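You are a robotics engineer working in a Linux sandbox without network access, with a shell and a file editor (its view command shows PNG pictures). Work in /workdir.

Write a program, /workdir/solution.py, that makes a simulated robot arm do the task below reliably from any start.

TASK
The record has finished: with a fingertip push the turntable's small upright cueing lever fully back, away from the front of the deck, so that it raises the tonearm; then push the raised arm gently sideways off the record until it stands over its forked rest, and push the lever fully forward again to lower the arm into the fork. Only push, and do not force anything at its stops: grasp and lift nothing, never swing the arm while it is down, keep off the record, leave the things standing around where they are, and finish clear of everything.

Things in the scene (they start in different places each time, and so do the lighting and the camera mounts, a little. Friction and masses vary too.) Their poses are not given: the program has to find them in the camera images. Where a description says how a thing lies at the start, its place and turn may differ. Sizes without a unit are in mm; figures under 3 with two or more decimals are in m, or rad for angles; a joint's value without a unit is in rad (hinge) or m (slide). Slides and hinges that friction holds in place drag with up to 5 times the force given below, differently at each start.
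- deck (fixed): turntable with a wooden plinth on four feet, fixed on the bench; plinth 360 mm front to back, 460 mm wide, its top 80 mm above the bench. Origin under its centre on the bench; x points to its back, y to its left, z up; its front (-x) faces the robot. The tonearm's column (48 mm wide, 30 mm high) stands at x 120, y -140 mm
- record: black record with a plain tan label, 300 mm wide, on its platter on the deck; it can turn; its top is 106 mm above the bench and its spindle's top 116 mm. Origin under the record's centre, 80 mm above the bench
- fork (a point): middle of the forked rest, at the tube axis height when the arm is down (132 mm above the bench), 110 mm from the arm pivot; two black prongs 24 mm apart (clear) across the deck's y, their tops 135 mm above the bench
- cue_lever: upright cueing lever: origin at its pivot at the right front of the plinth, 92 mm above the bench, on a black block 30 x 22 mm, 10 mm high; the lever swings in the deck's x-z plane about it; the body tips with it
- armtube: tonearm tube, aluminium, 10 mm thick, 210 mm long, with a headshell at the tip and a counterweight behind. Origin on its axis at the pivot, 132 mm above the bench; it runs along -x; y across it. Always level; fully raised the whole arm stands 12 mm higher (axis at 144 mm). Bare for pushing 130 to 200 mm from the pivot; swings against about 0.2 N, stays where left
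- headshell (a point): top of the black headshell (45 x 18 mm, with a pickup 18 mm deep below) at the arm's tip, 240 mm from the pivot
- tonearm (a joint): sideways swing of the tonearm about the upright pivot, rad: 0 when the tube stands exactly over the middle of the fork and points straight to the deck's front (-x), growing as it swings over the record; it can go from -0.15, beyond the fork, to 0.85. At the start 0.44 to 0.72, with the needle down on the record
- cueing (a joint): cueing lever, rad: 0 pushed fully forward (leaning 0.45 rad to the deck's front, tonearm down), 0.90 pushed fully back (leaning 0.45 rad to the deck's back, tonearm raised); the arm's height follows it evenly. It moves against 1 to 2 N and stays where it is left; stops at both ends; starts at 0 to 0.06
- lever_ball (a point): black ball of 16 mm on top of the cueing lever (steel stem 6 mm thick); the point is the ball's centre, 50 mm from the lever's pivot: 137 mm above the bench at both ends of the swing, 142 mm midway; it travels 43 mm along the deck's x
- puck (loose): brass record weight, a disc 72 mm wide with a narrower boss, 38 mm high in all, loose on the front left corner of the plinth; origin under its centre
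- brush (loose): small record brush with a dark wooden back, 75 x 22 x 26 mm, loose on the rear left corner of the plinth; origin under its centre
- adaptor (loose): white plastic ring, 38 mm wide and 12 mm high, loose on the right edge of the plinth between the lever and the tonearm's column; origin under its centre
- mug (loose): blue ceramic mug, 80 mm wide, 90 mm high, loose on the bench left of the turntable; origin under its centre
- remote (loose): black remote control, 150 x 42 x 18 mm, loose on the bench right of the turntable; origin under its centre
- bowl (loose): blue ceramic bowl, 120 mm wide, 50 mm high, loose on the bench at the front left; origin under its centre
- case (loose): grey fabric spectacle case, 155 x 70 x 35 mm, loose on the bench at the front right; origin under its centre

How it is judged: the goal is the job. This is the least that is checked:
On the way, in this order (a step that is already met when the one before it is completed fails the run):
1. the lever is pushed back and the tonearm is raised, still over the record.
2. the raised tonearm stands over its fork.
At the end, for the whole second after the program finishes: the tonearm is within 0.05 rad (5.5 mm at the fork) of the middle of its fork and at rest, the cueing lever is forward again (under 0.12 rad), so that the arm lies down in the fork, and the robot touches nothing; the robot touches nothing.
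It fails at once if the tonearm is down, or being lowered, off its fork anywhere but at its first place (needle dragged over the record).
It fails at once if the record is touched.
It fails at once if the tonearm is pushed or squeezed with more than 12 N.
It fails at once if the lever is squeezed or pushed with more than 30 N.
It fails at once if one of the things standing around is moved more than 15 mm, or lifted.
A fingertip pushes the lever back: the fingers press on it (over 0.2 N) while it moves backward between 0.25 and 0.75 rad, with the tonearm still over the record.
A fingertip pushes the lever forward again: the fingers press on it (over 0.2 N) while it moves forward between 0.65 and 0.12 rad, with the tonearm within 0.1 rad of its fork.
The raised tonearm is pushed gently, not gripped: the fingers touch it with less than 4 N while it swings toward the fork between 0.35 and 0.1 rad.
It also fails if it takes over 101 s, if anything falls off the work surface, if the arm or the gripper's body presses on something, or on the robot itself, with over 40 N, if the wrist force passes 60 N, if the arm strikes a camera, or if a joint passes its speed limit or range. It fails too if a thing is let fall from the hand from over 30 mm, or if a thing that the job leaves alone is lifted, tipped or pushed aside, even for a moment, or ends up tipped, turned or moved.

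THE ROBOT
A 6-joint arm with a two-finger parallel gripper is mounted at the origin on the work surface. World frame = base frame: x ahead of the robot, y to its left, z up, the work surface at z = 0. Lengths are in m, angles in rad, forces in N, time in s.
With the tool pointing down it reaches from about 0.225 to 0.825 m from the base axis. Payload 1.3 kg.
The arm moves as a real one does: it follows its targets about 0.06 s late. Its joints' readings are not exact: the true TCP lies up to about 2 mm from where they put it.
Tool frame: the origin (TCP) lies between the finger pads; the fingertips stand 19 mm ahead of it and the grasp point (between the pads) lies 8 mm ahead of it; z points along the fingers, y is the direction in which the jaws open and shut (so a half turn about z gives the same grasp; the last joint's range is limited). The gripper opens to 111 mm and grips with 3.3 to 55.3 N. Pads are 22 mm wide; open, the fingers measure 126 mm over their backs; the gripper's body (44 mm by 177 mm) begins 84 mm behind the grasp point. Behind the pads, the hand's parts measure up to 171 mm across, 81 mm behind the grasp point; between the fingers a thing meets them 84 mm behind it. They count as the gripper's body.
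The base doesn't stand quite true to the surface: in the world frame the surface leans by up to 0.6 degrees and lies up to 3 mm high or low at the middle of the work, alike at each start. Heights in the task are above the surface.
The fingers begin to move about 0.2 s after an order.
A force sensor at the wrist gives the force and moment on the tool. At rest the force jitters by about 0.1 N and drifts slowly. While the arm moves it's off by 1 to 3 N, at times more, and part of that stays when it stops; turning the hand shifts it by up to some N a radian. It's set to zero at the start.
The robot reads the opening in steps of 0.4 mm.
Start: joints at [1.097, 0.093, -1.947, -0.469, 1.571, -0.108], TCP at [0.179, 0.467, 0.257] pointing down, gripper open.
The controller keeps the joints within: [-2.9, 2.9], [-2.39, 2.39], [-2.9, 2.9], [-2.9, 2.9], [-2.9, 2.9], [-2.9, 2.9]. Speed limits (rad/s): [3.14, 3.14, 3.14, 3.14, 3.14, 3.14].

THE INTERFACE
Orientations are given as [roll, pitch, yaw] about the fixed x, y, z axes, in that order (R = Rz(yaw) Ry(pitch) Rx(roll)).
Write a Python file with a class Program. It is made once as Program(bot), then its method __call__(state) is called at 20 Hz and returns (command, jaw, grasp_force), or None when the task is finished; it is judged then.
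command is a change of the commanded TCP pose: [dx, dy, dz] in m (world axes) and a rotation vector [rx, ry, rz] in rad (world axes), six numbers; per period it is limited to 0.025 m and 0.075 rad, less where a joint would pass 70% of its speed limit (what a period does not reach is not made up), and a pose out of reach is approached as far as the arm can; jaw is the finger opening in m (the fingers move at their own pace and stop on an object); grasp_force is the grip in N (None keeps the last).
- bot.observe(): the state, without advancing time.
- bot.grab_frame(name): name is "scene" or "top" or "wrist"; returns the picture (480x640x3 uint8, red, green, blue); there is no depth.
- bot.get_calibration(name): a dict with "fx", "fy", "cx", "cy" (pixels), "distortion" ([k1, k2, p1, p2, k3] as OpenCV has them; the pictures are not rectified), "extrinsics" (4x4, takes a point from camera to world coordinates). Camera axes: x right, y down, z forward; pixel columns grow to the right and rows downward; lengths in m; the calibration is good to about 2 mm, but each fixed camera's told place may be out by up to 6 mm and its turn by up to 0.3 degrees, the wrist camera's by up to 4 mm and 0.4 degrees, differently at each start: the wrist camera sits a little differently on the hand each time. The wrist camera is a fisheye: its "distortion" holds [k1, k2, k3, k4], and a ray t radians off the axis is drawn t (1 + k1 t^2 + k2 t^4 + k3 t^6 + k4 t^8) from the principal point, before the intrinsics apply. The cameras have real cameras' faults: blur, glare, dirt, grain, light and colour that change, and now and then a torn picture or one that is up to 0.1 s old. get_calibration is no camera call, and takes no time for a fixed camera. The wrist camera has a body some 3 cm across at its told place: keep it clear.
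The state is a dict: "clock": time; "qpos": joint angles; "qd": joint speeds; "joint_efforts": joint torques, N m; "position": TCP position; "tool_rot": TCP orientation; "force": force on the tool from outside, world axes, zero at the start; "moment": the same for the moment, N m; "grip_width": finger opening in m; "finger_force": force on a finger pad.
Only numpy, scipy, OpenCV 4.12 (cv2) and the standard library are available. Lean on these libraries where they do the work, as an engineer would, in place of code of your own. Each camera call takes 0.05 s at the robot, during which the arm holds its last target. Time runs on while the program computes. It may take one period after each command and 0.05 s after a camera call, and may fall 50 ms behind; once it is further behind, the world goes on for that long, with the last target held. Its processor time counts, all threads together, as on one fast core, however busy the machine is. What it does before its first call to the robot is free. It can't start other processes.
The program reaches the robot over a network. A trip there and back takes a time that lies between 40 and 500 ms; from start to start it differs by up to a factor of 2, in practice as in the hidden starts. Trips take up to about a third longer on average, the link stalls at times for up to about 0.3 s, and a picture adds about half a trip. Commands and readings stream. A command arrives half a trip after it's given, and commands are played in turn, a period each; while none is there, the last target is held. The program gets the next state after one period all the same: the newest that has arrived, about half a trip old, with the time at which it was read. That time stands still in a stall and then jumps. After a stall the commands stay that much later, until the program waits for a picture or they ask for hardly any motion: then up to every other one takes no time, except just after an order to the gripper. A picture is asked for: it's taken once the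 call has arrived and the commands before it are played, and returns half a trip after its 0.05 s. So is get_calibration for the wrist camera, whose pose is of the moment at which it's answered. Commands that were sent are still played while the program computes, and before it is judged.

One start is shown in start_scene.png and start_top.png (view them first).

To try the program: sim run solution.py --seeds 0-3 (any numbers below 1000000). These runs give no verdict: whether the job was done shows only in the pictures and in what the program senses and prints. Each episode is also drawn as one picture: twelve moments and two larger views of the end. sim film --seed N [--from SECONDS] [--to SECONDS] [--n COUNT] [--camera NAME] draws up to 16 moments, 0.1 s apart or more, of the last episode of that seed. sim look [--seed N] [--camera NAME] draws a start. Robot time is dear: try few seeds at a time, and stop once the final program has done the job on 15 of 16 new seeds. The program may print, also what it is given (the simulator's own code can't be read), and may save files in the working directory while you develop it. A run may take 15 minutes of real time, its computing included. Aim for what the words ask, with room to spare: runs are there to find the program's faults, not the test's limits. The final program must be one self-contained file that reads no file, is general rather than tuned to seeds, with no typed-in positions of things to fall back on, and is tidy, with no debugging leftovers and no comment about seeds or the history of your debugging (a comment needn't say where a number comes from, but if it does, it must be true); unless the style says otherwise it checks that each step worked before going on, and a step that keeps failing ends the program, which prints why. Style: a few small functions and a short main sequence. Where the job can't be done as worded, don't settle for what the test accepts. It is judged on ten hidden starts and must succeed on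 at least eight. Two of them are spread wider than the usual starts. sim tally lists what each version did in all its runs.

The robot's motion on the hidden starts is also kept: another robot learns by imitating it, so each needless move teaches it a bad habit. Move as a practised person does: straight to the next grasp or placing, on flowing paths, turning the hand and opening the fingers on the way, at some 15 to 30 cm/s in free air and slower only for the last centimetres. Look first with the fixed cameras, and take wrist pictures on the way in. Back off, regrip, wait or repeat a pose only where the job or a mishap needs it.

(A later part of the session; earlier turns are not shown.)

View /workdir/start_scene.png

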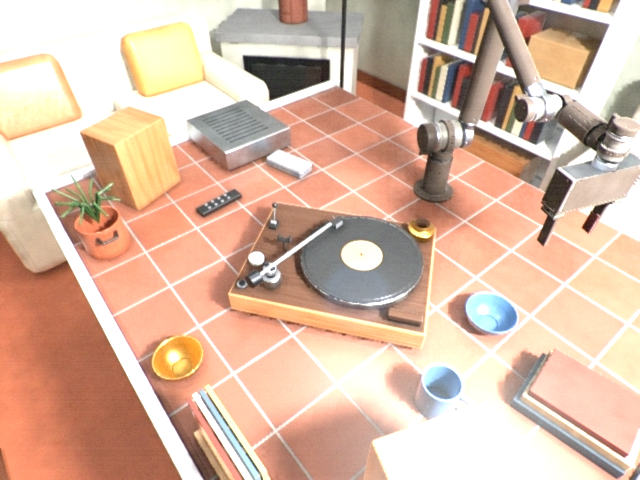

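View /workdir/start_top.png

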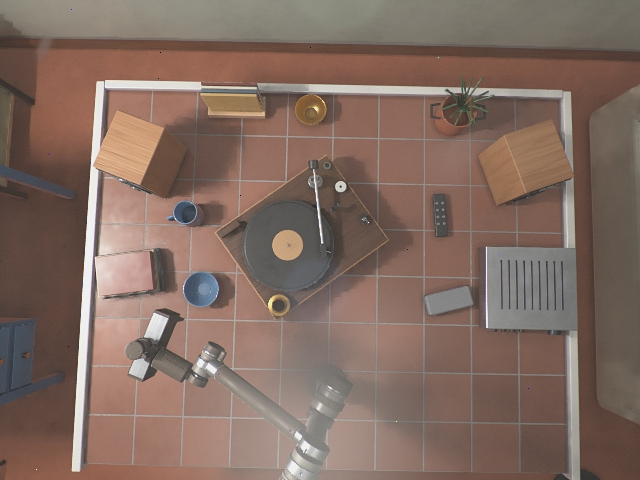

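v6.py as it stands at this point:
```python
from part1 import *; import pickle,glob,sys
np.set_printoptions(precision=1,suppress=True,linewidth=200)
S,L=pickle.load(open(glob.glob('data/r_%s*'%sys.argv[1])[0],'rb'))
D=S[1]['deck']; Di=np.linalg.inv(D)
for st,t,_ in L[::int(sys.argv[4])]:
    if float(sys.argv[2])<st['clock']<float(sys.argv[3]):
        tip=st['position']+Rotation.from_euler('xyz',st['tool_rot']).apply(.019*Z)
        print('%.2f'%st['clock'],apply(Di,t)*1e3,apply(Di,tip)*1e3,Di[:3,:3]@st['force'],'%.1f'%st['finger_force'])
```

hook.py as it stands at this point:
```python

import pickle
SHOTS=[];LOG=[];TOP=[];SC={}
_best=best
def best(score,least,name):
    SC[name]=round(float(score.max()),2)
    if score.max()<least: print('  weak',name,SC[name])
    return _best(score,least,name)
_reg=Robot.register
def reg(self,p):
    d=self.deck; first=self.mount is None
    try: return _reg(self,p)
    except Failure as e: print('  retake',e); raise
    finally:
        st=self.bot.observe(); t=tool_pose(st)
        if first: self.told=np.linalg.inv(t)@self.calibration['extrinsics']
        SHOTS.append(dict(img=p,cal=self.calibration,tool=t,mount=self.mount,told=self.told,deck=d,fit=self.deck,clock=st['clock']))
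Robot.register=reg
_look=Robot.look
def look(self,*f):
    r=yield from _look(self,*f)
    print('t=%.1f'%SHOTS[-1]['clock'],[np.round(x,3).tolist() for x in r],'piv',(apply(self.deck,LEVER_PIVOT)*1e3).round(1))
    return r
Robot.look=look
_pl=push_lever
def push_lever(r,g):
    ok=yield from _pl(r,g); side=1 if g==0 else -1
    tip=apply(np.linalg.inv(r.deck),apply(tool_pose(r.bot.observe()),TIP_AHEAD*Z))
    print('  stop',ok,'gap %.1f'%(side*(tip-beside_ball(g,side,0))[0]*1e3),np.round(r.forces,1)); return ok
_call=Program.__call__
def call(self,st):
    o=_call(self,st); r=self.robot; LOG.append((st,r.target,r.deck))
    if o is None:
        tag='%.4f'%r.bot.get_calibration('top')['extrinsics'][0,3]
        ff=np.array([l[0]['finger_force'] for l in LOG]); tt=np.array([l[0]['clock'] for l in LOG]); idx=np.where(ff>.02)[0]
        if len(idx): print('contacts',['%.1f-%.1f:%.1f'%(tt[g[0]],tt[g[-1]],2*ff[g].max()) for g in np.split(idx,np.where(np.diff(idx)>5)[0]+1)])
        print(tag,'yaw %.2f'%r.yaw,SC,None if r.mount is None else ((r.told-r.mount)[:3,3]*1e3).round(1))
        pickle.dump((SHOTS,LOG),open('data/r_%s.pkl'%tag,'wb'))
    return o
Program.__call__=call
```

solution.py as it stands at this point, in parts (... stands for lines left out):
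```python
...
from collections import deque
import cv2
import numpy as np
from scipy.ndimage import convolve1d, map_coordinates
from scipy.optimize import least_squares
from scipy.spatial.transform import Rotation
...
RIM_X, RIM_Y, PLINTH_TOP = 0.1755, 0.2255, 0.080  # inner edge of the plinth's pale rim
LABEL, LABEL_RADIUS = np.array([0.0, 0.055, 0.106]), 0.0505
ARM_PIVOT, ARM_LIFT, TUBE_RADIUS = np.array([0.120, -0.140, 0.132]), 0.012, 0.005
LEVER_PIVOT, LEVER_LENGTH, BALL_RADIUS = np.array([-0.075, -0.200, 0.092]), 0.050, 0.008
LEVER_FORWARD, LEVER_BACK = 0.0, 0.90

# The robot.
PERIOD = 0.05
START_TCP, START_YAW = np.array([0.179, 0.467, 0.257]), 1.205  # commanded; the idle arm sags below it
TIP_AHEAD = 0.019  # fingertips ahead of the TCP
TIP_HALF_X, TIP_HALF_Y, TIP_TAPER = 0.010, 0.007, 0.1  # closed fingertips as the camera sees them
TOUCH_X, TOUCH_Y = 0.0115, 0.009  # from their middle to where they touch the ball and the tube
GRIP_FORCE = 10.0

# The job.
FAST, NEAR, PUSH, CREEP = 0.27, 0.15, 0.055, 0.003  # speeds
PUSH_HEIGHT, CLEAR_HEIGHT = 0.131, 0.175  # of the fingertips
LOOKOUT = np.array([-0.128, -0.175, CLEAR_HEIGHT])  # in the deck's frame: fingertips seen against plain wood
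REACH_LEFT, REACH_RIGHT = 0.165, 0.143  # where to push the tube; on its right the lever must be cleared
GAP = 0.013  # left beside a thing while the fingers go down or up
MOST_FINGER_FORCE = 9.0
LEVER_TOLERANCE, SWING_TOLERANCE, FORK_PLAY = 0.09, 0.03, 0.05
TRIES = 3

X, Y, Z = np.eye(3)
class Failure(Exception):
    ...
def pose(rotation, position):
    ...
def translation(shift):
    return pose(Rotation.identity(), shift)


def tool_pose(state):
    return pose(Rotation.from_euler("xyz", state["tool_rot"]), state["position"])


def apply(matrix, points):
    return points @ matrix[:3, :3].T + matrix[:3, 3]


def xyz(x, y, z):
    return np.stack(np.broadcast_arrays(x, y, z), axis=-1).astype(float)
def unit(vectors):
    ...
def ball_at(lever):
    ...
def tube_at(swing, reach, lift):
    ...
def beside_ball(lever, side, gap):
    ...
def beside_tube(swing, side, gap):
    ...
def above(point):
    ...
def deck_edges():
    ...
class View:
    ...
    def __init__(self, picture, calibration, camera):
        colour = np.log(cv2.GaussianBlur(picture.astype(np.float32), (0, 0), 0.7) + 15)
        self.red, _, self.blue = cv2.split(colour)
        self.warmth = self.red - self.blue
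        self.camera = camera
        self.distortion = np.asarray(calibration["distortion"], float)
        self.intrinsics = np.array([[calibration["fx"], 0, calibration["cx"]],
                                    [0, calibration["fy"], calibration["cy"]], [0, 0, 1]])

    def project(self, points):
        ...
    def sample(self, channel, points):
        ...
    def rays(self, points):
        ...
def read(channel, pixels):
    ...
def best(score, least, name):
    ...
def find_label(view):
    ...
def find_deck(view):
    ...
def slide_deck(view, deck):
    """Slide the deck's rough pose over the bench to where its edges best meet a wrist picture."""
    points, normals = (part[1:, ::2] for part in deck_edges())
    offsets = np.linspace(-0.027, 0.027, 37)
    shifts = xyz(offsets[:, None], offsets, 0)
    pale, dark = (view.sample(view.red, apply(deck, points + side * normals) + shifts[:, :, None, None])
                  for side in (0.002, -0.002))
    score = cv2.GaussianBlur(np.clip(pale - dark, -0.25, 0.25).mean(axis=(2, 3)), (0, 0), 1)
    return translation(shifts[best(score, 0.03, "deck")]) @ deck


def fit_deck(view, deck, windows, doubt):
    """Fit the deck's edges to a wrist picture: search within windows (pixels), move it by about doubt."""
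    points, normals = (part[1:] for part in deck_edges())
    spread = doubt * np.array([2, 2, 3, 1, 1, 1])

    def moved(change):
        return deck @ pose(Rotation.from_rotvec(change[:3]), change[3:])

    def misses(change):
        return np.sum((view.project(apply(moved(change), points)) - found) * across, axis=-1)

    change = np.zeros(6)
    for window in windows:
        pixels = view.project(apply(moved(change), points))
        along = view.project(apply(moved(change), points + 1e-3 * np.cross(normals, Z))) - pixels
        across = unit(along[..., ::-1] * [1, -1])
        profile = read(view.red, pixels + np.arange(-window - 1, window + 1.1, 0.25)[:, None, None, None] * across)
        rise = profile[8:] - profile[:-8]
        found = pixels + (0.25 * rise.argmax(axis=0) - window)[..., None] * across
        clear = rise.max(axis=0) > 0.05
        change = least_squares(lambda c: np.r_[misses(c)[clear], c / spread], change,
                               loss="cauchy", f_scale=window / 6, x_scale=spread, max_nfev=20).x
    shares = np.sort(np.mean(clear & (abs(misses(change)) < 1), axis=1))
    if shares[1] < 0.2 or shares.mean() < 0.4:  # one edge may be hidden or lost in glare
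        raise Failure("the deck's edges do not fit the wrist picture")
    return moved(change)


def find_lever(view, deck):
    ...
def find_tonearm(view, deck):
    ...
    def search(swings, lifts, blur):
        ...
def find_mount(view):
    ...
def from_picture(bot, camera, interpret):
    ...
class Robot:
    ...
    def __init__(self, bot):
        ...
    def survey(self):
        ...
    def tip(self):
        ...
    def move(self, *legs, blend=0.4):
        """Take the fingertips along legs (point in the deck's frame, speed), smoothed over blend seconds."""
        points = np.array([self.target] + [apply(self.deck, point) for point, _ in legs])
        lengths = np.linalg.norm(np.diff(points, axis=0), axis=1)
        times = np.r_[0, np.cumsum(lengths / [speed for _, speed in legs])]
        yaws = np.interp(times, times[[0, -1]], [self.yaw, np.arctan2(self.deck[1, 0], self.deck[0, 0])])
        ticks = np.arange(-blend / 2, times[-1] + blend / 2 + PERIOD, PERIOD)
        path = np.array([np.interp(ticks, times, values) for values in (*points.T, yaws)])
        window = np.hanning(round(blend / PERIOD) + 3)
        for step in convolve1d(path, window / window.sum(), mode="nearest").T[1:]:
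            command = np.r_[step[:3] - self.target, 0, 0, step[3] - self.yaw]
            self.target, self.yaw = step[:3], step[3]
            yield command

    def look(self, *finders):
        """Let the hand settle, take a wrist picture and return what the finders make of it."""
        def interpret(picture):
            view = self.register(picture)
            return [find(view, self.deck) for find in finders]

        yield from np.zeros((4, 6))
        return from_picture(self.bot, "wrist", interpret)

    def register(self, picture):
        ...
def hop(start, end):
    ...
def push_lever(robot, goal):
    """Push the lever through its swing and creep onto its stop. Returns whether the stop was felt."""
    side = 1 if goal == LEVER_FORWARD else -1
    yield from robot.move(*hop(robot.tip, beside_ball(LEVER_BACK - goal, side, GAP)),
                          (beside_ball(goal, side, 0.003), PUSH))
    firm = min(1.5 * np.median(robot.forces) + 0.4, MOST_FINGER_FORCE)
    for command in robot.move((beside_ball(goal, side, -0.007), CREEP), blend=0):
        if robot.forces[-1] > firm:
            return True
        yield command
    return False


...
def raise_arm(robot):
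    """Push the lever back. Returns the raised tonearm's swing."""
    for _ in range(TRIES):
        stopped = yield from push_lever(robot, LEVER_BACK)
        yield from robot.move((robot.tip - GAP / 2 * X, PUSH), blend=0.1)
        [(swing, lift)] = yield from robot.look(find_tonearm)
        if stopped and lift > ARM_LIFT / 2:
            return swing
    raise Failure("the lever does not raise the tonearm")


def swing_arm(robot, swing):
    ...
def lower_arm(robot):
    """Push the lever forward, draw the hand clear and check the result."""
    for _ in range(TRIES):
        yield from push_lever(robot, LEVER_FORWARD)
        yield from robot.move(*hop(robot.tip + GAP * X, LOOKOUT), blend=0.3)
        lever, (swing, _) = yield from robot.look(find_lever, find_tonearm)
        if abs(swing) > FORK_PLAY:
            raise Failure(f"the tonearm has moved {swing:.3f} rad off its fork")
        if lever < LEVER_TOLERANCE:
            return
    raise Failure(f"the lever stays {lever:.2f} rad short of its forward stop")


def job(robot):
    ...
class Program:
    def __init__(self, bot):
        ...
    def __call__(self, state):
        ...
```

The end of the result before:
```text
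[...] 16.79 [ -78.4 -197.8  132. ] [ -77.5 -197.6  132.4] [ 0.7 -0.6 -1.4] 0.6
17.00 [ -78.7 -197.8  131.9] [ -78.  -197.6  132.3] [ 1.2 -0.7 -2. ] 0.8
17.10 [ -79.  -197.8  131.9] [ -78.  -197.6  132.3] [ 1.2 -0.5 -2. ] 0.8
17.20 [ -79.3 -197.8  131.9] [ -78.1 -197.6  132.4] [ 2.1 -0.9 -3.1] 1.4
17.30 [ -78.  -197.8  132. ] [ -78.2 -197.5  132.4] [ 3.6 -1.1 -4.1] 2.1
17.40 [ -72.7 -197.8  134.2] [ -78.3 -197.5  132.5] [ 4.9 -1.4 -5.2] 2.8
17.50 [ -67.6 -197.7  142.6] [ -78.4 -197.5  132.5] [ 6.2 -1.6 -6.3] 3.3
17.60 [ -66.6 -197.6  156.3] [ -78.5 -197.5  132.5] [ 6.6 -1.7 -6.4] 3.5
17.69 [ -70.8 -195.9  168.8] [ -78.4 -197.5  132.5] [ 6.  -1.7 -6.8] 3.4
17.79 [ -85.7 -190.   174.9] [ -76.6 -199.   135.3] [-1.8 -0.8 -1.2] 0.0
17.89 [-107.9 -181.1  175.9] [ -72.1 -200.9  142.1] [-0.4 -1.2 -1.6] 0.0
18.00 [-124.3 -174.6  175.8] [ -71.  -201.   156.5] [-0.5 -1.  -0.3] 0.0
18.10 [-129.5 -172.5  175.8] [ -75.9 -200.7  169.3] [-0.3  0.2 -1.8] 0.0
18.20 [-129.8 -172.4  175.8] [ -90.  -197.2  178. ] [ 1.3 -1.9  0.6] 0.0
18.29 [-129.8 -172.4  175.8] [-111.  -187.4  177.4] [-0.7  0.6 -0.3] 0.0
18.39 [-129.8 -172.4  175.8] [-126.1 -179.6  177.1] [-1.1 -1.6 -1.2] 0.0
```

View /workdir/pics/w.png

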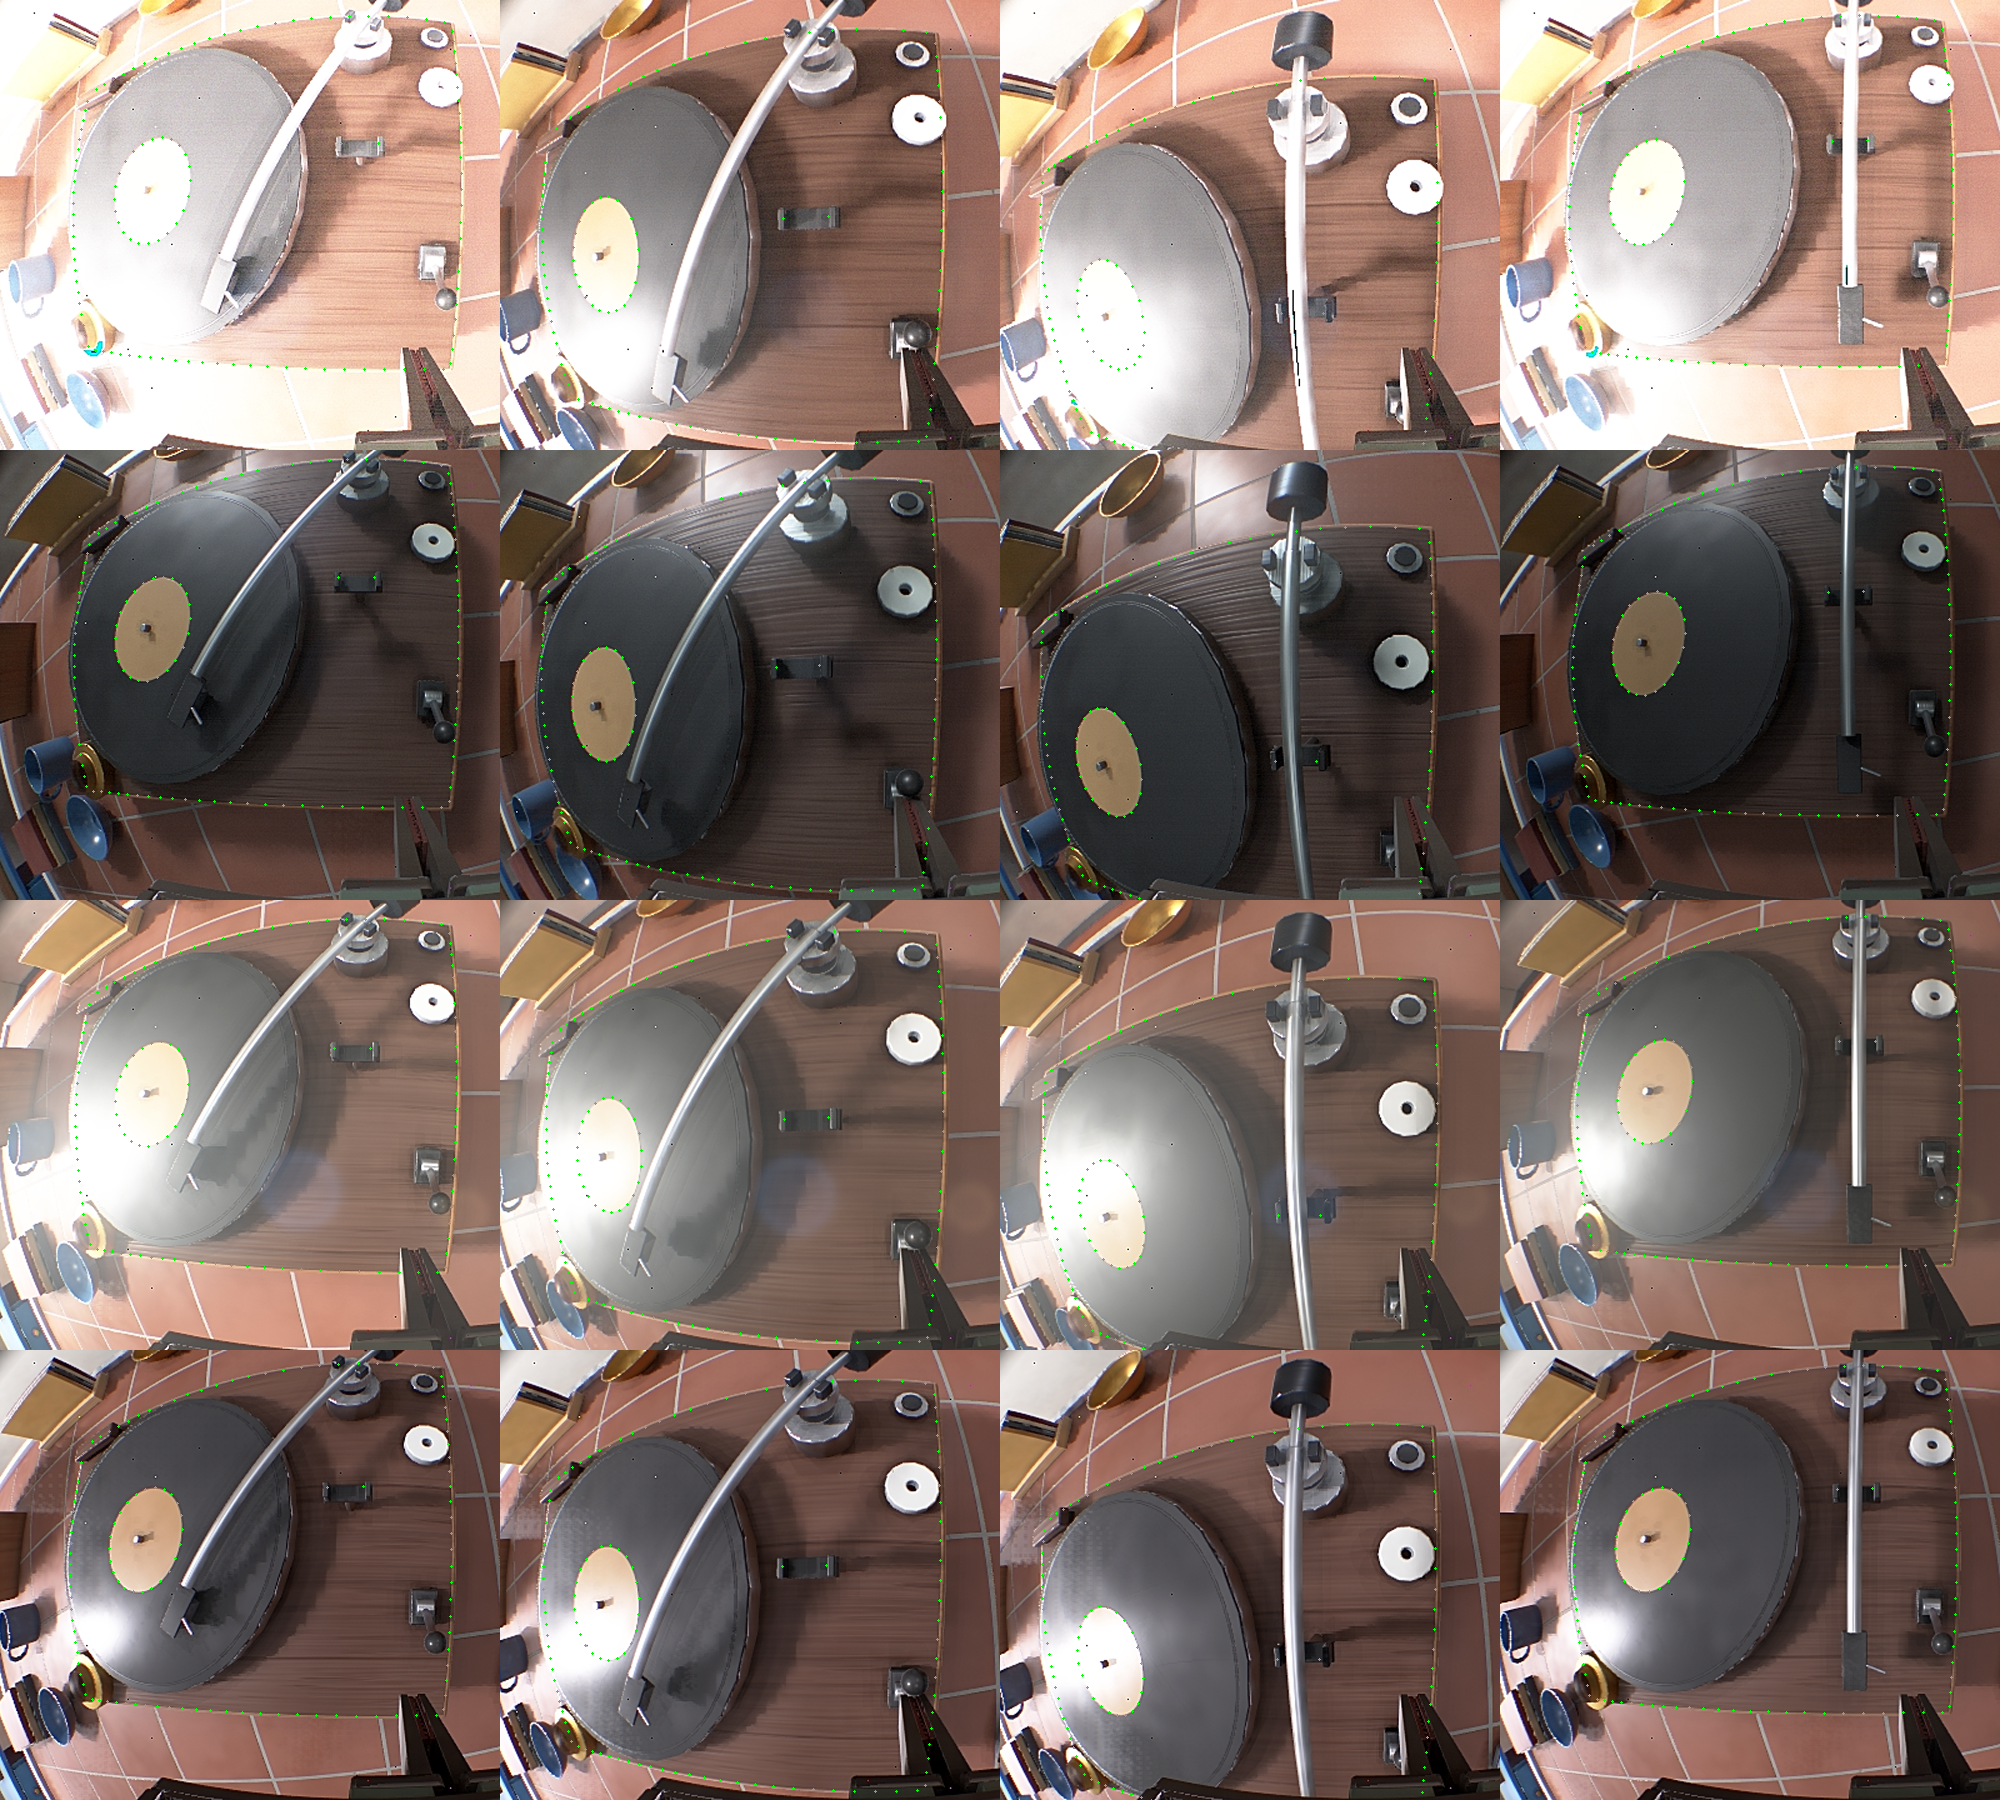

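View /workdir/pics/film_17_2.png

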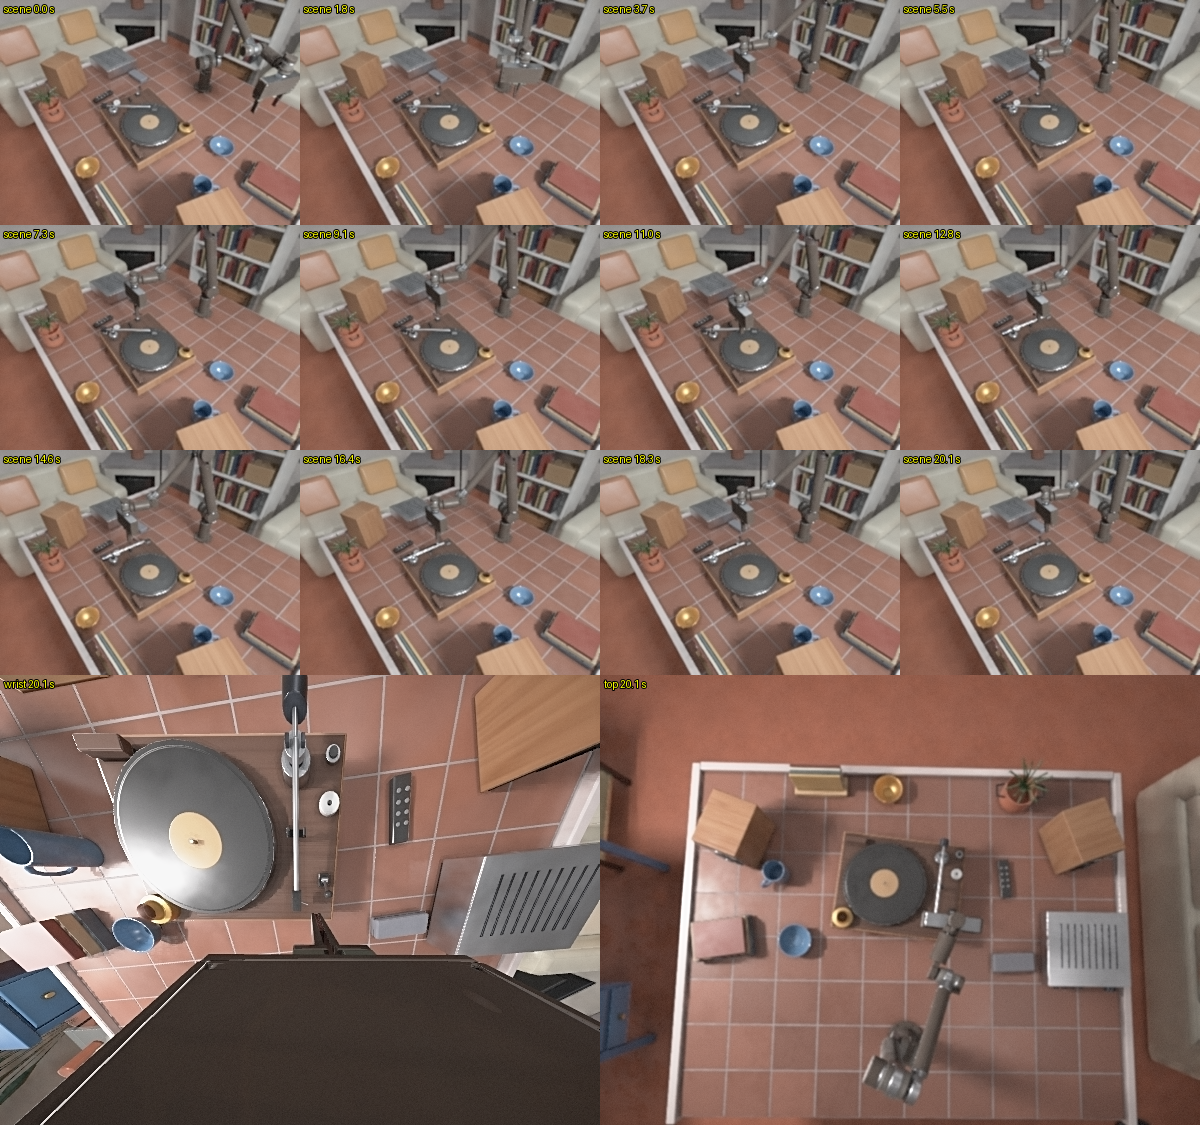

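```bash
cd /workdir; python3 - <<'E'
s=open('solution.py').read()
a=s.index('    def look(self, *finders):'); b=s.index('def hop(')
s=s[:a]+'''    def register(self):
        """Fix the wrist camera's mount and the deck's exact pose from a wrist picture."""
        def interpret(picture):
            self.calibration = self.bot.get_calibration("wrist")
            tool = tool_pose(self.bot.observe())
            told = np.linalg.inv(tool) @ self.calibration["extrinsics"]
            self.mount = find_mount(View(picture, self.calibration, told))
            view = View(picture, self.calibration, tool @ self.mount)
            return tool, fit_deck(view, slide_deck(view, self.deck), (8, 5, 3), doubt=0.005, edges_needed=3)

        yield from np.zeros((SETTLE_PERIODS, 6))
        tool, self.deck = from_picture(self.bot, "wrist", interpret)
        reached = apply(tool, TIP_AHEAD * Z)
        if np.linalg.norm(reached - self.target) > 0.003:  # the controller cut the way here short
            self.target, self.yaw = reached, heading(tool)

    def look(self, *finders):
        """Take a wrist picture and return what the finders make of it."""
        def interpret(picture):
            view = View(picture, self.calibration, tool_pose(self.bot.observe()) @ self.mount)
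            deck = fit_deck(view, self.deck, (5, 3), doubt=0.001, edges_needed=2)
            return [find(view, deck) for find in finders]

        yield from np.zeros((SETTLE_PERIODS, 6))
        return from_picture(self.bot, "wrist", interpret)


'''+s[b:]
def rep(a,b):
    global s
    assert a in s,a
    s=s.replace(a,b)
rep('np.arctan2(self.deck[1, 0], self.deck[0, 0])','heading(self.deck)')
rep('def apply(','def heading(matrix):\n    return np.arctan2(matrix[1, 0], matrix[0, 0])\n\n\ndef apply(')
rep('windows, doubt):','windows, doubt, edges_needed):')
rep('''    shares = np.sort(np.mean(clear & (abs(misses(change)) < 1), axis=1))
    if shares[1] < 0.2 or shares.mean() < 0.4:  # one edge may be hidden or lost in glare
''','''    shares = np.mean(clear & (abs(misses(change)) < 1), axis=1)
    if np.sum(shares > 0.45) < edges_needed:  # the others may be hidden or lost in glare
''')
rep('''        self.red, _, self.blue = cv2.split(colour)
        self.warmth = self.red - self.blue''','''        self.red, green, self.blue = cv2.split(colour)
        self.yellow, self.warmth = (self.red + green) / 2, self.red - self.blue''')
rep('pale, dark = (view.sample(view.red','pale, dark = (view.sample(view.yellow')
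rep('''        profile = read(view.red, pixels + np.arange(-window - 1, window + 1.1, 0.25)[:, None, None, None] * across)
''','''        offsets = np.arange(-window - 1, window + 1.1, 0.25)
        profile = read(view.yellow, pixels + offsets[:, None, None, None] * across)
''')
rep('0.0115, 0.009','0.0105, 0.0085'); rep('side, 0.003), PUSH','side, 0.0028), PUSH')
rep('[-0.128, -0.175,','[-0.118, -0.178,')
rep('TRIES = 3','TRIES, PICTURE_TRIES, SETTLE_PERIODS = 3, 15, 4'); rep('2 * TRIES','PICTURE_TRIES')
rep('lift > ARM_LIFT / 2','lift > 0.4 * ARM_LIFT')
rep('''        yield from robot.move(*hop(robot.tip + GAP * X, LOOKOUT), blend=0.3)
''','''        free = robot.tip + GAP * X
        yield from robot.move((free, NEAR), (above(free), NEAR), (LOOKOUT + 0.03 * Z, FAST))
''')
open('solution.py','w').write(s)

h=open('hook.py').read()
a=h.index('_reg='); b=h.index('_look=')
h=h[:a]+'''_fp=from_picture; FIT={}
_fd=fit_deck
def fit_deck(*a,**k):
    FIT['d']=_fd(*a,**k); return FIT['d']
def from_picture(bot,cam,f):
    def g(p):
        r=ROB[0]; d=r.deck; FIT['d']=d
        try: return f(p)
        except Failure as e: print('  retake',e); raise
        finally:
            if cam=='wrist':
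                st=bot.observe(); t=tool_pose(st)
                if not SHOTS: r.told=np.linalg.inv(t)@r.calibration['extrinsics']; print('  coarse err',((apply(FIT['d'],LEVER_PIVOT)-apply(d,LEVER_PIVOT))*1e3).round(1))
                SHOTS.append(dict(img=p,cal=r.calibration,tool=t,mount=r.mount,told=r.told,deck=d,fit=FIT['d'],clock=st['clock']))
    return _fp(bot,cam,g)
ROB=[]
'''+h[b:]
h=h.replace("o=_call(self,st);","ROB[:]=[self.robot]; o=_call(self,st);").replace("apply(self.deck,LEVER_PIVOT)*1e3).round(1))\n    return r","(apply(FIT['d'],LEVER_PIVOT)-apply(self.deck,LEVER_PIVOT))*1e3).round(1))\n    return r").replace("'yaw %.2f'%r.yaw,","'yaw %.2f'%r.yaw,r.target.round(2),")
open('hook.py','w').write(h)
E
cat > stress.py <<'E'
from solution import *; import pickle,glob
rng=np.random.default_rng(0); E=[];fails=[0]*4;n=0;W=[]
def spoil(im):
    y,x=np.mgrid[:480,:640]; c=rng.uniform([50,0],[450,320])
    g=rng.uniform(0,150)*np.exp(-((x-c[0])**2+(y-c[1])**2)/2/70**2)
    im=cv2.GaussianBlur(im.astype('f4'),(0,0),rng.uniform(.1,1.2))*rng.uniform(.6,1.25)*rng.uniform(.9,1.1,3)+g[...,None]+rng.normal(0,rng.uniform(0,6),im.shape)
    return np.clip(im,0,255).astype('u1')
for f in sorted(glob.glob('data/r_*')):
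  S=pickle.load(open(f,'rb'))[0][:4]; ref=[]
  for it in range(16):
    n+=1
    for k,s in enumerate(S):
      im=spoil(s['img']) if it else s['img']
      try:
        if k==0:
          m=find_mount(View(im,s['cal'],s['told'])); v=View(im,s['cal'],s['tool']@m)
          d0=s['fit']@pose(Rotation.from_rotvec(rng.uniform(-1,1,3)*[.008,.008,.02]),rng.uniform(-1,1,3)*[.018,.018,.004])
          d=fit_deck(v,slide_deck(v,d0),(8,5,3),.005,3); E.append((apply(d,LEVER_PIVOT)-apply(s['fit'],LEVER_PIVOT))*1e3)
          if abs(E[-1]).max()>2: print(f,it,E[-1].round(1),((m-s['mount'])[:3,3]*1e3).round(1))
        else:
          v=View(im,s['cal'],s['tool']@s['mount']); d=fit_deck(v,S[0]['fit'],(5,3),.001,2); r=np.array(find_tonearm(v,d))
          if it==0: ref.append(r)
          W.append([k,*(r-ref[k-1])])
      except Failure as e: fails[k]+=1
  print(np.round(ref,3).tolist(),fails)
W=np.array(W);print(n,fails,np.abs(E).max(0),np.std(E,0),[abs(W[W[:,0]==k,1:]).max(0).round(3) for k in(1,2,3)])
E
python3 stress.py
```

```text
[[0.622, 0.009], [0.006, 0.008], [0.0, -0.006]] [0, 0, 0, 0]
[[0.632, 0.01], [0.0, 0.004], [-0.004, -0.006]] [0, 0, 1, 0]
[[0.486, 0.009], [0.014, 0.006], [0.002, 0.0]] [6, 0, 1, 0]
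[[0.622, 0.011], [0.006, 0.006], [0.006, -0.004]] [6, 0, 1, 0]
64 [6, 0, 1, 0] [0.8177034  0.92283703 1.05013925] [0.26056346 0.29686448 0.40592685] [array([0.036, 0.002]), array([0.01 , 0.012]), array([0.006, 0.009])]
```

```bash
cd /workdir; cat solution.py hook.py > dev.py; sim run dev.py --seeds 4-9
```

```text
seed 4: stopped at 4.38 s: the program stopped with an error, or used up its computing time (4.38 s, 0.1 s of it while the program computed)
  peaks (forces smoothed over 0.04 s; joint_speed as a share of its limit): {'wrist_N': 1.9, 'joint_speed': 0.24}
  printed:
    Traceback (most recent call last):
      File "/workdir/dev.py", line 439, in g
        try: return f(p)
                    ~^^^
      File "/workdir/dev.py", line 329, in interpret
        view = View(picture, self.calibration, tool_pose(self.bot.observe()) @ self.mount)
                                               ~~~~~~~~~~~~~~~~~~~~~~~~~~~~~~^~~~~~~~~~~~
    ValueError: matmul: Input operand 1 does not have enough dimensions (has 0, gufunc core with signature (n?,k),(k,m?)->(n?,m?) requires 1)
    
    During handling of the above exception, another exception occurred:
    
    Traceback (most recent call last):
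      File "/workdir/dev.py", line 461, in call
        ROB[:]=[self.robot]; o=_call(self,st); r=self.robot; LOG.append((st,r.target,r.deck))
                               ~~~~~^^^^^^^^^
      File "/workdir/dev.py", line 422, in __call__
        command = next(self.commands, None)
      File "/workdir/dev.py", line 404, in job
        yield from robot.look()
      File "/workdir/dev.py", line 450, in look
        r=yield from _look(self,*f)
          ^^^^^^^^^^^^^^^^^^^^^^^^^
      File "/workdir/dev.py", line 334, in look
        return from_picture(self.bot, "wrist", interpret)
      File "/workdir/dev.py", line 446, in from_picture
        return _fp(bot,cam,g)
      File "/workdir/dev.py", line 269, in from_picture
        return interpret(bot.grab_frame(camera))
      File "/workdir/dev.py", line 444, in g
        if not SHOTS: r.told=np.linalg.inv(t)@r.calibration['extrinsics']; print('  coarse err',((apply(FIT['d'],LEVER_PIVOT)-apply(d,LEVER_PIVOT))*1e3).round(1))
                                              ~~~~~~~~~~~~~^^^^^^^^^^^^^^
    TypeError: 'NoneType' object is not subscriptable
seed 5: stopped at 4.48 s: the program stopped with an error, or used up its computing time (4.48 s, 0.09 s of it while the program computed)
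  peaks (forces smoothed over 0.04 s; joint_speed as a share of its limit): {'wrist_N': 1.88, 'joint_speed': 0.25}
  printed:
    Traceback (most recent call last):
      File "/workdir/dev.py", line 439, in g
        try: return f(p)
                    ~^^^
      File "/workdir/dev.py", line 329, in interpret
        view = View(picture, self.calibration, tool_pose(self.bot.observe()) @ self.mount)
                                               ~~~~~~~~~~~~~~~~~~~~~~~~~~~~~~^~~~~~~~~~~~
    ValueError: matmul: Input operand 1 does not have enough dimensions (has 0, gufunc core with signature (n?,k),(k,m?)->(n?,m?) requires 1)
    
    During handling of the above exception, another exception occurred:
    
    Traceback (most recent call last):
      File "/workdir/dev.py", line 461, in call
        ROB[:]=[self.robot]; o=_call(self,st); r=self.robot; LOG.append((st,r.target,r.deck))
                               ~~~~~^^^^^^^^^
      File "/workdir/dev.py", line 422, in __call__
        command = next(self.commands, None)
      File "/workdir/dev.py", line 404, in job
        yield from robot.look()
      File "/workdir/dev.py", line 450, in look
        r=yield from _look(self,*f)
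          ^^^^^^^^^^^^^^^^^^^^^^^^^
      File "/workdir/dev.py", line 334, in look
        return from_picture(self.bot, "wrist", interpret)
      File "/workdir/dev.py", line 446, in from_picture
        return _fp(bot,cam,g)
      File "/workdir/dev.py", line 269, in from_picture
        return interpret(bot.grab_frame(camera))
      File "/workdir/dev.py", line 444, in g
        if not SHOTS: r.told=np.linalg.inv(t)@r.calibration['extrinsics']; print('  coarse err',((apply(FIT['d'],LEVER_PIVOT)-apply(d,LEVER_PIVOT))*1e3).round(1))
                                              ~~~~~~~~~~~~~^^^^^^^^^^^^^^
    TypeError: 'NoneType' object is not subscriptable
seed 6: stopped at 4.15 s: the program stopped with an error, or used up its computing time (4.15 s, 0.1 s of it while the program computed)
  peaks (forces smoothed over 0.04 s; joint_speed as a share of its limit): {'wrist_N': 3.33, 'joint_speed': 0.26}
  printed:
    Traceback (most recent call last):
      File "/workdir/dev.py", line 439, in g
        try: return f(p)
                    ~^^^
      File "/workdir/dev.py", line 329, in interpret
        view = View(picture, self.calibration, tool_pose(self.bot.observe()) @ self.mount)
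                                               ~~~~~~~~~~~~~~~~~~~~~~~~~~~~~~^~~~~~~~~~~~
    ValueError: matmul: Input operand 1 does not have enough dimensions (has 0, gufunc core with signature (n?,k),(k,m?)->(n?,m?) requires 1)
    
    During handling of the above exception, another exception occurred:
    
    Traceback (most recent call last):
      File "/workdir/dev.py", line 461, in call
        ROB[:]=[self.robot]; o=_call(self,st); r=self.robot; LOG.append((st,r.target,r.deck))
                               ~~~~~^^^^^^^^^
      File "/workdir/dev.py", line 422, in __call__
        command = next(self.commands, None)
      File "/workdir/dev.py", line 404, in job
        yield from robot.look()
      File "/workdir/dev.py", line 450, in look
        r=yield from _look(self,*f)
          ^^^^^^^^^^^^^^^^^^^^^^^^^
      File "/workdir/dev.py", line 334, in look
        return from_picture(self.bot, "wrist", interpret)
      File "/workdir/dev.py", line 446, in from_picture
        return _fp(bot,cam,g)
      File "/workdir/dev.py", line 269, in from_picture
        return interpret(bot.grab_frame(camera))
      File "/workdir/dev.py", line 444, in g
        if not SHOTS: r.told=np.linalg.inv(t)@r.calibration['extrinsics']; print('  coarse err',((apply(FIT['d'],LEVER_PIVOT)-apply(d,LEVER_PIVOT))*1e3).round(1))
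                                              ~~~~~~~~~~~~~^^^^^^^^^^^^^^
    TypeError: 'NoneType' object is not subscriptable
seed 7: stopped at 3.98 s: the program stopped with an error, or used up its computing time (3.98 s, 0.1 s of it while the program computed)
  peaks (forces smoothed over 0.04 s; joint_speed as a share of its limit): {'wrist_N': 1.88, 'joint_speed': 0.23}
  printed:
    Traceback (most recent call last):
      File "/workdir/dev.py", line 439, in g
        try: return f(p)
                    ~^^^
      File "/workdir/dev.py", line 329, in interpret
        view = View(picture, self.calibration, tool_pose(self.bot.observe()) @ self.mount)
                                               ~~~~~~~~~~~~~~~~~~~~~~~~~~~~~~^~~~~~~~~~~~
    ValueError: matmul: Input operand 1 does not have enough dimensions (has 0, gufunc core with signature (n?,k),(k,m?)->(n?,m?) requires 1)
    
    During handling of the above exception, another exception occurred:
    
    Traceback (most recent call last):
      File "/workdir/dev.py", line 461, in call
        ROB[:]=[self.robot]; o=_call(self,st); r=self.robot; LOG.append((st,r.target,r.deck))
                               ~~~~~^^^^^^^^^
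      File "/workdir/dev.py", line 422, in __call__
        command = next(self.commands, None)
      File "/workdir/dev.py", line 404, in job
        yield from robot.look()
      File "/workdir/dev.py", line 450, in look
        r=yield from _look(self,*f)
          ^^^^^^^^^^^^^^^^^^^^^^^^^
      File "/workdir/dev.py", line 334, in look
        return from_picture(self.bot, "wrist", interpret)
      File "/workdir/dev.py", line 446, in from_picture
        return _fp(bot,cam,g)
      File "/workdir/dev.py", line 269, in from_picture
        return interpret(bot.grab_frame(camera))
      File "/workdir/dev.py", line 444, in g
        if not SHOTS: r.told=np.linalg.inv(t)@r.calibration['extrinsics']; print('  coarse err',((apply(FIT['d'],LEVER_PIVOT)-apply(d,LEVER_PIVOT))*1e3).round(1))
                                              ~~~~~~~~~~~~~^^^^^^^^^^^^^^
    TypeError: 'NoneType' object is not subscriptable
seed 8: stopped at 4.36 s: the program stopped with an error, or used up its computing time (4.36 s)
  peaks (forces smoothed over 0.04 s; joint_speed as a share of its limit): {'wrist_N': 5.81, 'joint_speed': 0.5}
  printed:
    Traceback (most recent call last):
      File "/workdir/dev.py", line 439, in g
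        try: return f(p)
                    ~^^^
      File "/workdir/dev.py", line 329, in interpret
        view = View(picture, self.calibration, tool_pose(self.bot.observe()) @ self.mount)
                                               ~~~~~~~~~~~~~~~~~~~~~~~~~~~~~~^~~~~~~~~~~~
    ValueError: matmul: Input operand 1 does not have enough dimensions (has 0, gufunc core with signature (n?,k),(k,m?)->(n?,m?) requires 1)
    
    During handling of the above exception, another exception occurred:
    
    Traceback (most recent call last):
      File "/workdir/dev.py", line 461, in call
        ROB[:]=[self.robot]; o=_call(self,st); r=self.robot; LOG.append((st,r.target,r.deck))
                               ~~~~~^^^^^^^^^
      File "/workdir/dev.py", line 422, in __call__
        command = next(self.commands, None)
      File "/workdir/dev.py", line 404, in job
        yield from robot.look()
      File "/workdir/dev.py", line 450, in look
        r=yield from _look(self,*f)
          ^^^^^^^^^^^^^^^^^^^^^^^^^
      File "/workdir/dev.py", line 334, in look
        return from_picture(self.bot, "wrist", interpret)
      File "/workdir/dev.py", line 446, in from_picture
        return _fp(bot,cam,g)
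      File "/workdir/dev.py", line 269, in from_picture
        return interpret(bot.grab_frame(camera))
      File "/workdir/dev.py", line 444, in g
        if not SHOTS: r.told=np.linalg.inv(t)@r.calibration['extrinsics']; print('  coarse err',((apply(FIT['d'],LEVER_PIVOT)-apply(d,LEVER_PIVOT))*1e3).round(1))
                                              ~~~~~~~~~~~~~^^^^^^^^^^^^^^
    TypeError: 'NoneType' object is not subscriptable
seed 9: stopped at 4.39 s: the program stopped with an error, or used up its computing time (4.39 s)
  peaks (forces smoothed over 0.04 s; joint_speed as a share of its limit): {'wrist_N': 1.88, 'joint_speed': 0.22}
  printed:
    Traceback (most recent call last):
      File "/workdir/dev.py", line 439, in g
        try: return f(p)
                    ~^^^
      File "/workdir/dev.py", line 329, in interpret
        view = View(picture, self.calibration, tool_pose(self.bot.observe()) @ self.mount)
                                               ~~~~~~~~~~~~~~~~~~~~~~~~~~~~~~^~~~~~~~~~~~
    ValueError: matmul: Input operand 1 does not have enough dimensions (has 0, gufunc core with signature (n?,k),(k,m?)->(n?,m?) requires 1)
    
    During handling of the above exception, another exception occurred:
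    
    Traceback (most recent call last):
      File "/workdir/dev.py", line 461, in call
        ROB[:]=[self.robot]; o=_call(self,st); r=self.robot; LOG.append((st,r.target,r.deck))
                               ~~~~~^^^^^^^^^
      File "/workdir/dev.py", line 422, in __call__
        command = next(self.commands, None)
      File "/workdir/dev.py", line 404, in job
        yield from robot.look()
      File "/workdir/dev.py", line 450, in look
        r=yield from _look(self,*f)
          ^^^^^^^^^^^^^^^^^^^^^^^^^
      File "/workdir/dev.py", line 334, in look
        return from_picture(self.bot, "wrist", interpret)
      File "/workdir/dev.py", line 446, in from_picture
        return _fp(bot,cam,g)
      File "/workdir/dev.py", line 269, in from_picture
        return interpret(bot.grab_frame(camera))
      File "/workdir/dev.py", line 444, in g
        if not SHOTS: r.told=np.linalg.inv(t)@r.calibration['extrinsics']; print('  coarse err',((apply(FIT['d'],LEVER_PIVOT)-apply(d,LEVER_PIVOT))*1e3).round(1))
                                              ~~~~~~~~~~~~~^^^^^^^^^^^^^^
    TypeError: 'NoneType' object is not subscriptable
seed 4 drawn, picture: /workdir/pics/film_23_4.png
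seed 5 drawn, picture: /workdir/pics/film_23_5.png
seed 6 drawn, picture: /workdir/pics/film_23_6.png
seed 7 drawn, picture: /workdir/pics/film_23_7.png
seed 8 drawn, picture: /workdir/pics/film_23_8.png
seed 9 drawn, picture: /workdir/pics/film_23_9.png
6 run
```

```bash
cd /workdir; sed -i 's/yield from robot.look()$/yield from robot.register()/' solution.py; cat solution.py hook.py > dev.py; sim run dev.py --seeds 8; t=$(ls -t data/r_* | head -1 | sed 's/.*r_//;s/.pkl//'); python3 v6.py $t 0 7 2
```

```text
seed 8: ran (20.12 s, 0.11 s of it while the program computed)
  peaks (forces smoothed over 0.04 s; joint_speed as a share of its limit): {'wrist_N': 8.17, 'joint_speed': 0.5}
  printed:
      coarse err [2.2 5.8 0.9]
      stop True gap 0.7 [1.3 1.3 1.5 1.7 1.9]
    t=8.4 [[0.478, 0.011]] piv [-1.6 -0.7  0.3]
    t=14.0 [[0.004, 0.007]] piv [-2.3  1.   0.5]
      stop True gap -1.4 [0.8 0.9 1.1 1.3 1.5]
    t=18.7 [-0.03, [-0.002, -0.002]] piv [-0.4  0.4 -0.4]
    Done: the tonearm lies in its fork.
    contacts ['5.7-8.0:6.2', '10.4-12.4:1.2', '14.7-17.6:5.6']
    0.3481 yaw 0.41 [ 0.5  -0.12  0.21] {'label': 0.98, 'rim': 0.13, 'fingertips': 2.21, 'deck': 0.13, 'tonearm': 1.9, 'ball': 0.28} [-0.7 -1.5 -0. ]
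seed 8 drawn, picture: /workdir/pics/film_24_8.png
1 run
0.38 [-180.6  485.5  241.2] [-183.8  482.   230.3] [ 0.1 -0.3 -2.2] 0.0
0.48 [-180.3  482.2  240.9] [-183.2  482.6  231.7] [ 0.8  0.9 -0.3] 0.0
0.59 [-179.7  474.5  240.1] [-182.9  482.6  231.9] [0.3 0.5 0. ] 0.0
0.68 [-178.5  461.2  238.7] [-183.6  482.   230.5] [-0.  -0.2 -1.6] 0.0
0.79 [-176.9  442.1  236.8] [-182.6  482.8  234.1] [ 0.6  0.8 -1.3] 0.0
0.89 [-174.9  418.6  234.5] [-182.6  479.   236.9] [ 0.8  0.4 -0.8] 0.0
0.98 [-172.6  392.7  231.8] [-183.   470.   237.4] [-1.   0.5 -0.7] 0.0
1.08 [-170.3  365.9  229.2] [-179.6  451.2  236.9] [ 0.   0.3 -0.3] 0.0
1.19 [-168.   339.2  226.5] [-177.4  427.   234.9] [ 2.   0.5 -0.8] 0.0
1.27 [-165.7  312.4  223.8] [-175.4  406.   233. ] [ 1.3  0.3 -1. ] 0.0
1.39 [-163.4  285.6  221.1] [-172.6  374.9  230. ] [-0.5 -0.5 -1.3] 0.0
1.48 [-161.1  258.9  218.4] [-170.4  350.3  227.7] [-1.2 -1.3 -1. ] 0.0
1.58 [-158.8  232.1  215.7] [-168.   323.6  225.1] [ 0.6  1.3 -1.2] 0.0
1.69 [-156.5  205.3  213. ] [-165.4  294.7  222.3] [-1.1  1.6 -0.4] 0.0
1.78 [-154.2  178.6  210.3] [-163.2  270.2  219.9] [ 1.   0.4 -1.2] 0.0
1.88 [-151.9  151.8  207.6] [-161.   245.7  217.5] [ 0.6  2.1 -0.5] 0.0
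1.99 [-149.6  125.   204.9] [-158.2  214.6  214.4] [ 0.   0.3 -1.1] 0.0
2.09 [-147.3   98.3  202.2] [-155.8  187.9  211.7] [ 0.3  1.2 -2. ] 0.0
2.18 [-145.    71.5  199.6] [-153.7  163.3  209.7] [-1.1 -0.3 -0.5] 0.0
2.20 [-142.7   44.7  196.9] [-153.4  158.8  209.5] [-0.1  0.2 -0.5] 0.0
2.20 [-140.4   18.   194.2] [-153.4  158.8  209.5] [-0.1  0.2 -0.5] 0.0
2.49 [-138.1   -8.8  191.5] [-148.8   96.9  204.8] [ 0.4  0.2 -1.1] 0.0
2.59 [-135.8  -35.6  188.8] [-148.6   96.9  204.1] [-0.   1.4 -0.9] 0.0
2.67 [-133.5  -62.3  186.1] [-147.6   83.1  200.4] [ 0.7  1.2 -1.5] 0.0
2.78 [-131.2  -89.1  183.4] [-147.4   51.9  195.5] [-0.6  0.  -1.6] 0.0
2.88 [-128.9 -115.   180.8] [-144.8   27.9  193.2] [-1.5  0.3 -0.2] 0.0
2.98 [-126.9 -138.6  178.4] [-142.2   -0.9  190.2] [-0.6  0.8 -0. ] 0.0
3.09 [-125.2 -157.8  176.5] [-139.6  -29.7  187.4] [-1.4 -2.1  0.2] 0.0
3.18 [-124.1 -171.4  175.1] [-137.4  -54.   184.9] [ 0.   2.3 -0.8] 0.0
3.29 [-123.4 -179.3  174.3] [-134.7  -82.8  182.1] [-0.   1.8 -2.3] 0.0
3.39 [-123.1 -182.7  174. ] [-132.4 -108.9  179.4] [ 0.7  0.1 -0.5] 0.0
3.49 [-123.  -183.6  173.9] [-130.9 -133.7  177. ] [-0.2  1.5 -1.1] 0.0
3.59 [-123.  -183.6  173.9] [-131.7 -156.8  175. ] [-2.1 -0.9  0.2] 0.0
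3.69 [-123.  -183.6  173.9] [-127.6 -169.6  174.3] [ 0.6  0.4 -0.8] 0.0
3.79 [-123.  -183.6  173.9] [-126.2 -179.4  174.3] [ 0.4  0.3 -0.1] 0.0
4.62 [-123.4 -184.7  173.9] [-123.2 -183.7  174.4] [-0.1  1.3 -0.7] 0.0
4.72 [-124.8 -189.2  172.6] [-123.2 -183.7  174.4] [-0.2  1.4 -0.8] 0.0
4.81 [-126.8 -195.4  166.7] [-123.2 -183.7  174.4] [-0.1  1.3 -0.7] 0.0
4.91 [-128.  -199.3  155.3] [-123.1 -183.7  174.4] [ 0.   1.4 -0.5] 0.0
5.03 [-127.5 -200.   142.6] [-122.5 -185.1  173.8] [-0.4  1.1 -0.2] 0.0
5.11 [-125.1 -200.   134.3] [-122.3 -187.6  170.3] [-0.6  2.4 -0.9] 0.0
5.22 [-120.7 -200.   131.3] [-124.9 -200.5  163. ] [0.5 0.3 0.3] 0.0
5.31 [-115.3 -200.   131. ] [-128.2 -205.6  151.9] [-1.1  1.3 -1. ] 0.0
5.40 [-109.8 -200.   131. ] [-124.8 -202.7  141.1] [-0.   1.5 -1.9] 0.0
5.50 [-104.3 -200.   131. ] [-122.9 -203.   134.6] [ 0.1  1.1 -1. ] 0.0
5.62 [ -98.8 -200.   131. ] [-121.4 -201.5  129.4] [-0.8  1.2 -1.7] 0.0
5.72 [ -93.3 -200.   131. ] [-115.  -202.9  130.7] [-0.3  2.8 -0. ] 1.2
5.83 [ -87.8 -200.   131. ] [-110.  -203.7  131.7] [-3.7  2.8  4. ] 2.3
5.92 [ -82.4 -200.   131. ] [-103.7 -203.5  132.2] [-3.7  1.   3.2] 1.6
6.01 [ -77.9 -200.   131. ] [ -97.8 -202.6  131.9] [-2.4  0.6  1.8] 1.2
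6.12 [ -75.3 -200.   131. ] [ -91.  -201.3  131.4] [-2.5  0.1  1.1] 1.0
6.22 [ -74.6 -200.   131. ] [ -85.6 -200.6  131.1] [-2.6  0.8  0.4] 0.9
6.32 [ -74.4 -200.   131. ] [ -80.6 -200.4  130.9] [-0.9  0.3 -0.7] 0.8
6.42 [ -74.1 -200.   131. ] [ -77.3 -200.   130.4] [-1.9 -0.6 -1.3] 0.9
6.51 [ -73.8 -200.   131. ] [ -76.  -199.9  130.2] [-1.9 -1.  -1.8] 1.0
6.62 [ -73.5 -200.   131. ] [ -75.7 -199.9  130.2] [-2.  -0.4 -2.3] 1.1
6.72 [ -73.2 -200.   131. ] [ -75.4 -199.7  130.3] [-2.1 -0.6 -2.7] 1.2
6.82 [ -72.9 -200.   131. ] [ -75.1 -199.7  130.4] [-2.4 -0.5 -3.2] 1.2
6.92 [ -72.6 -200.   131. ] [ -74.4 -199.5  130.6] [-2.3  0.  -2.9] 1.2
```

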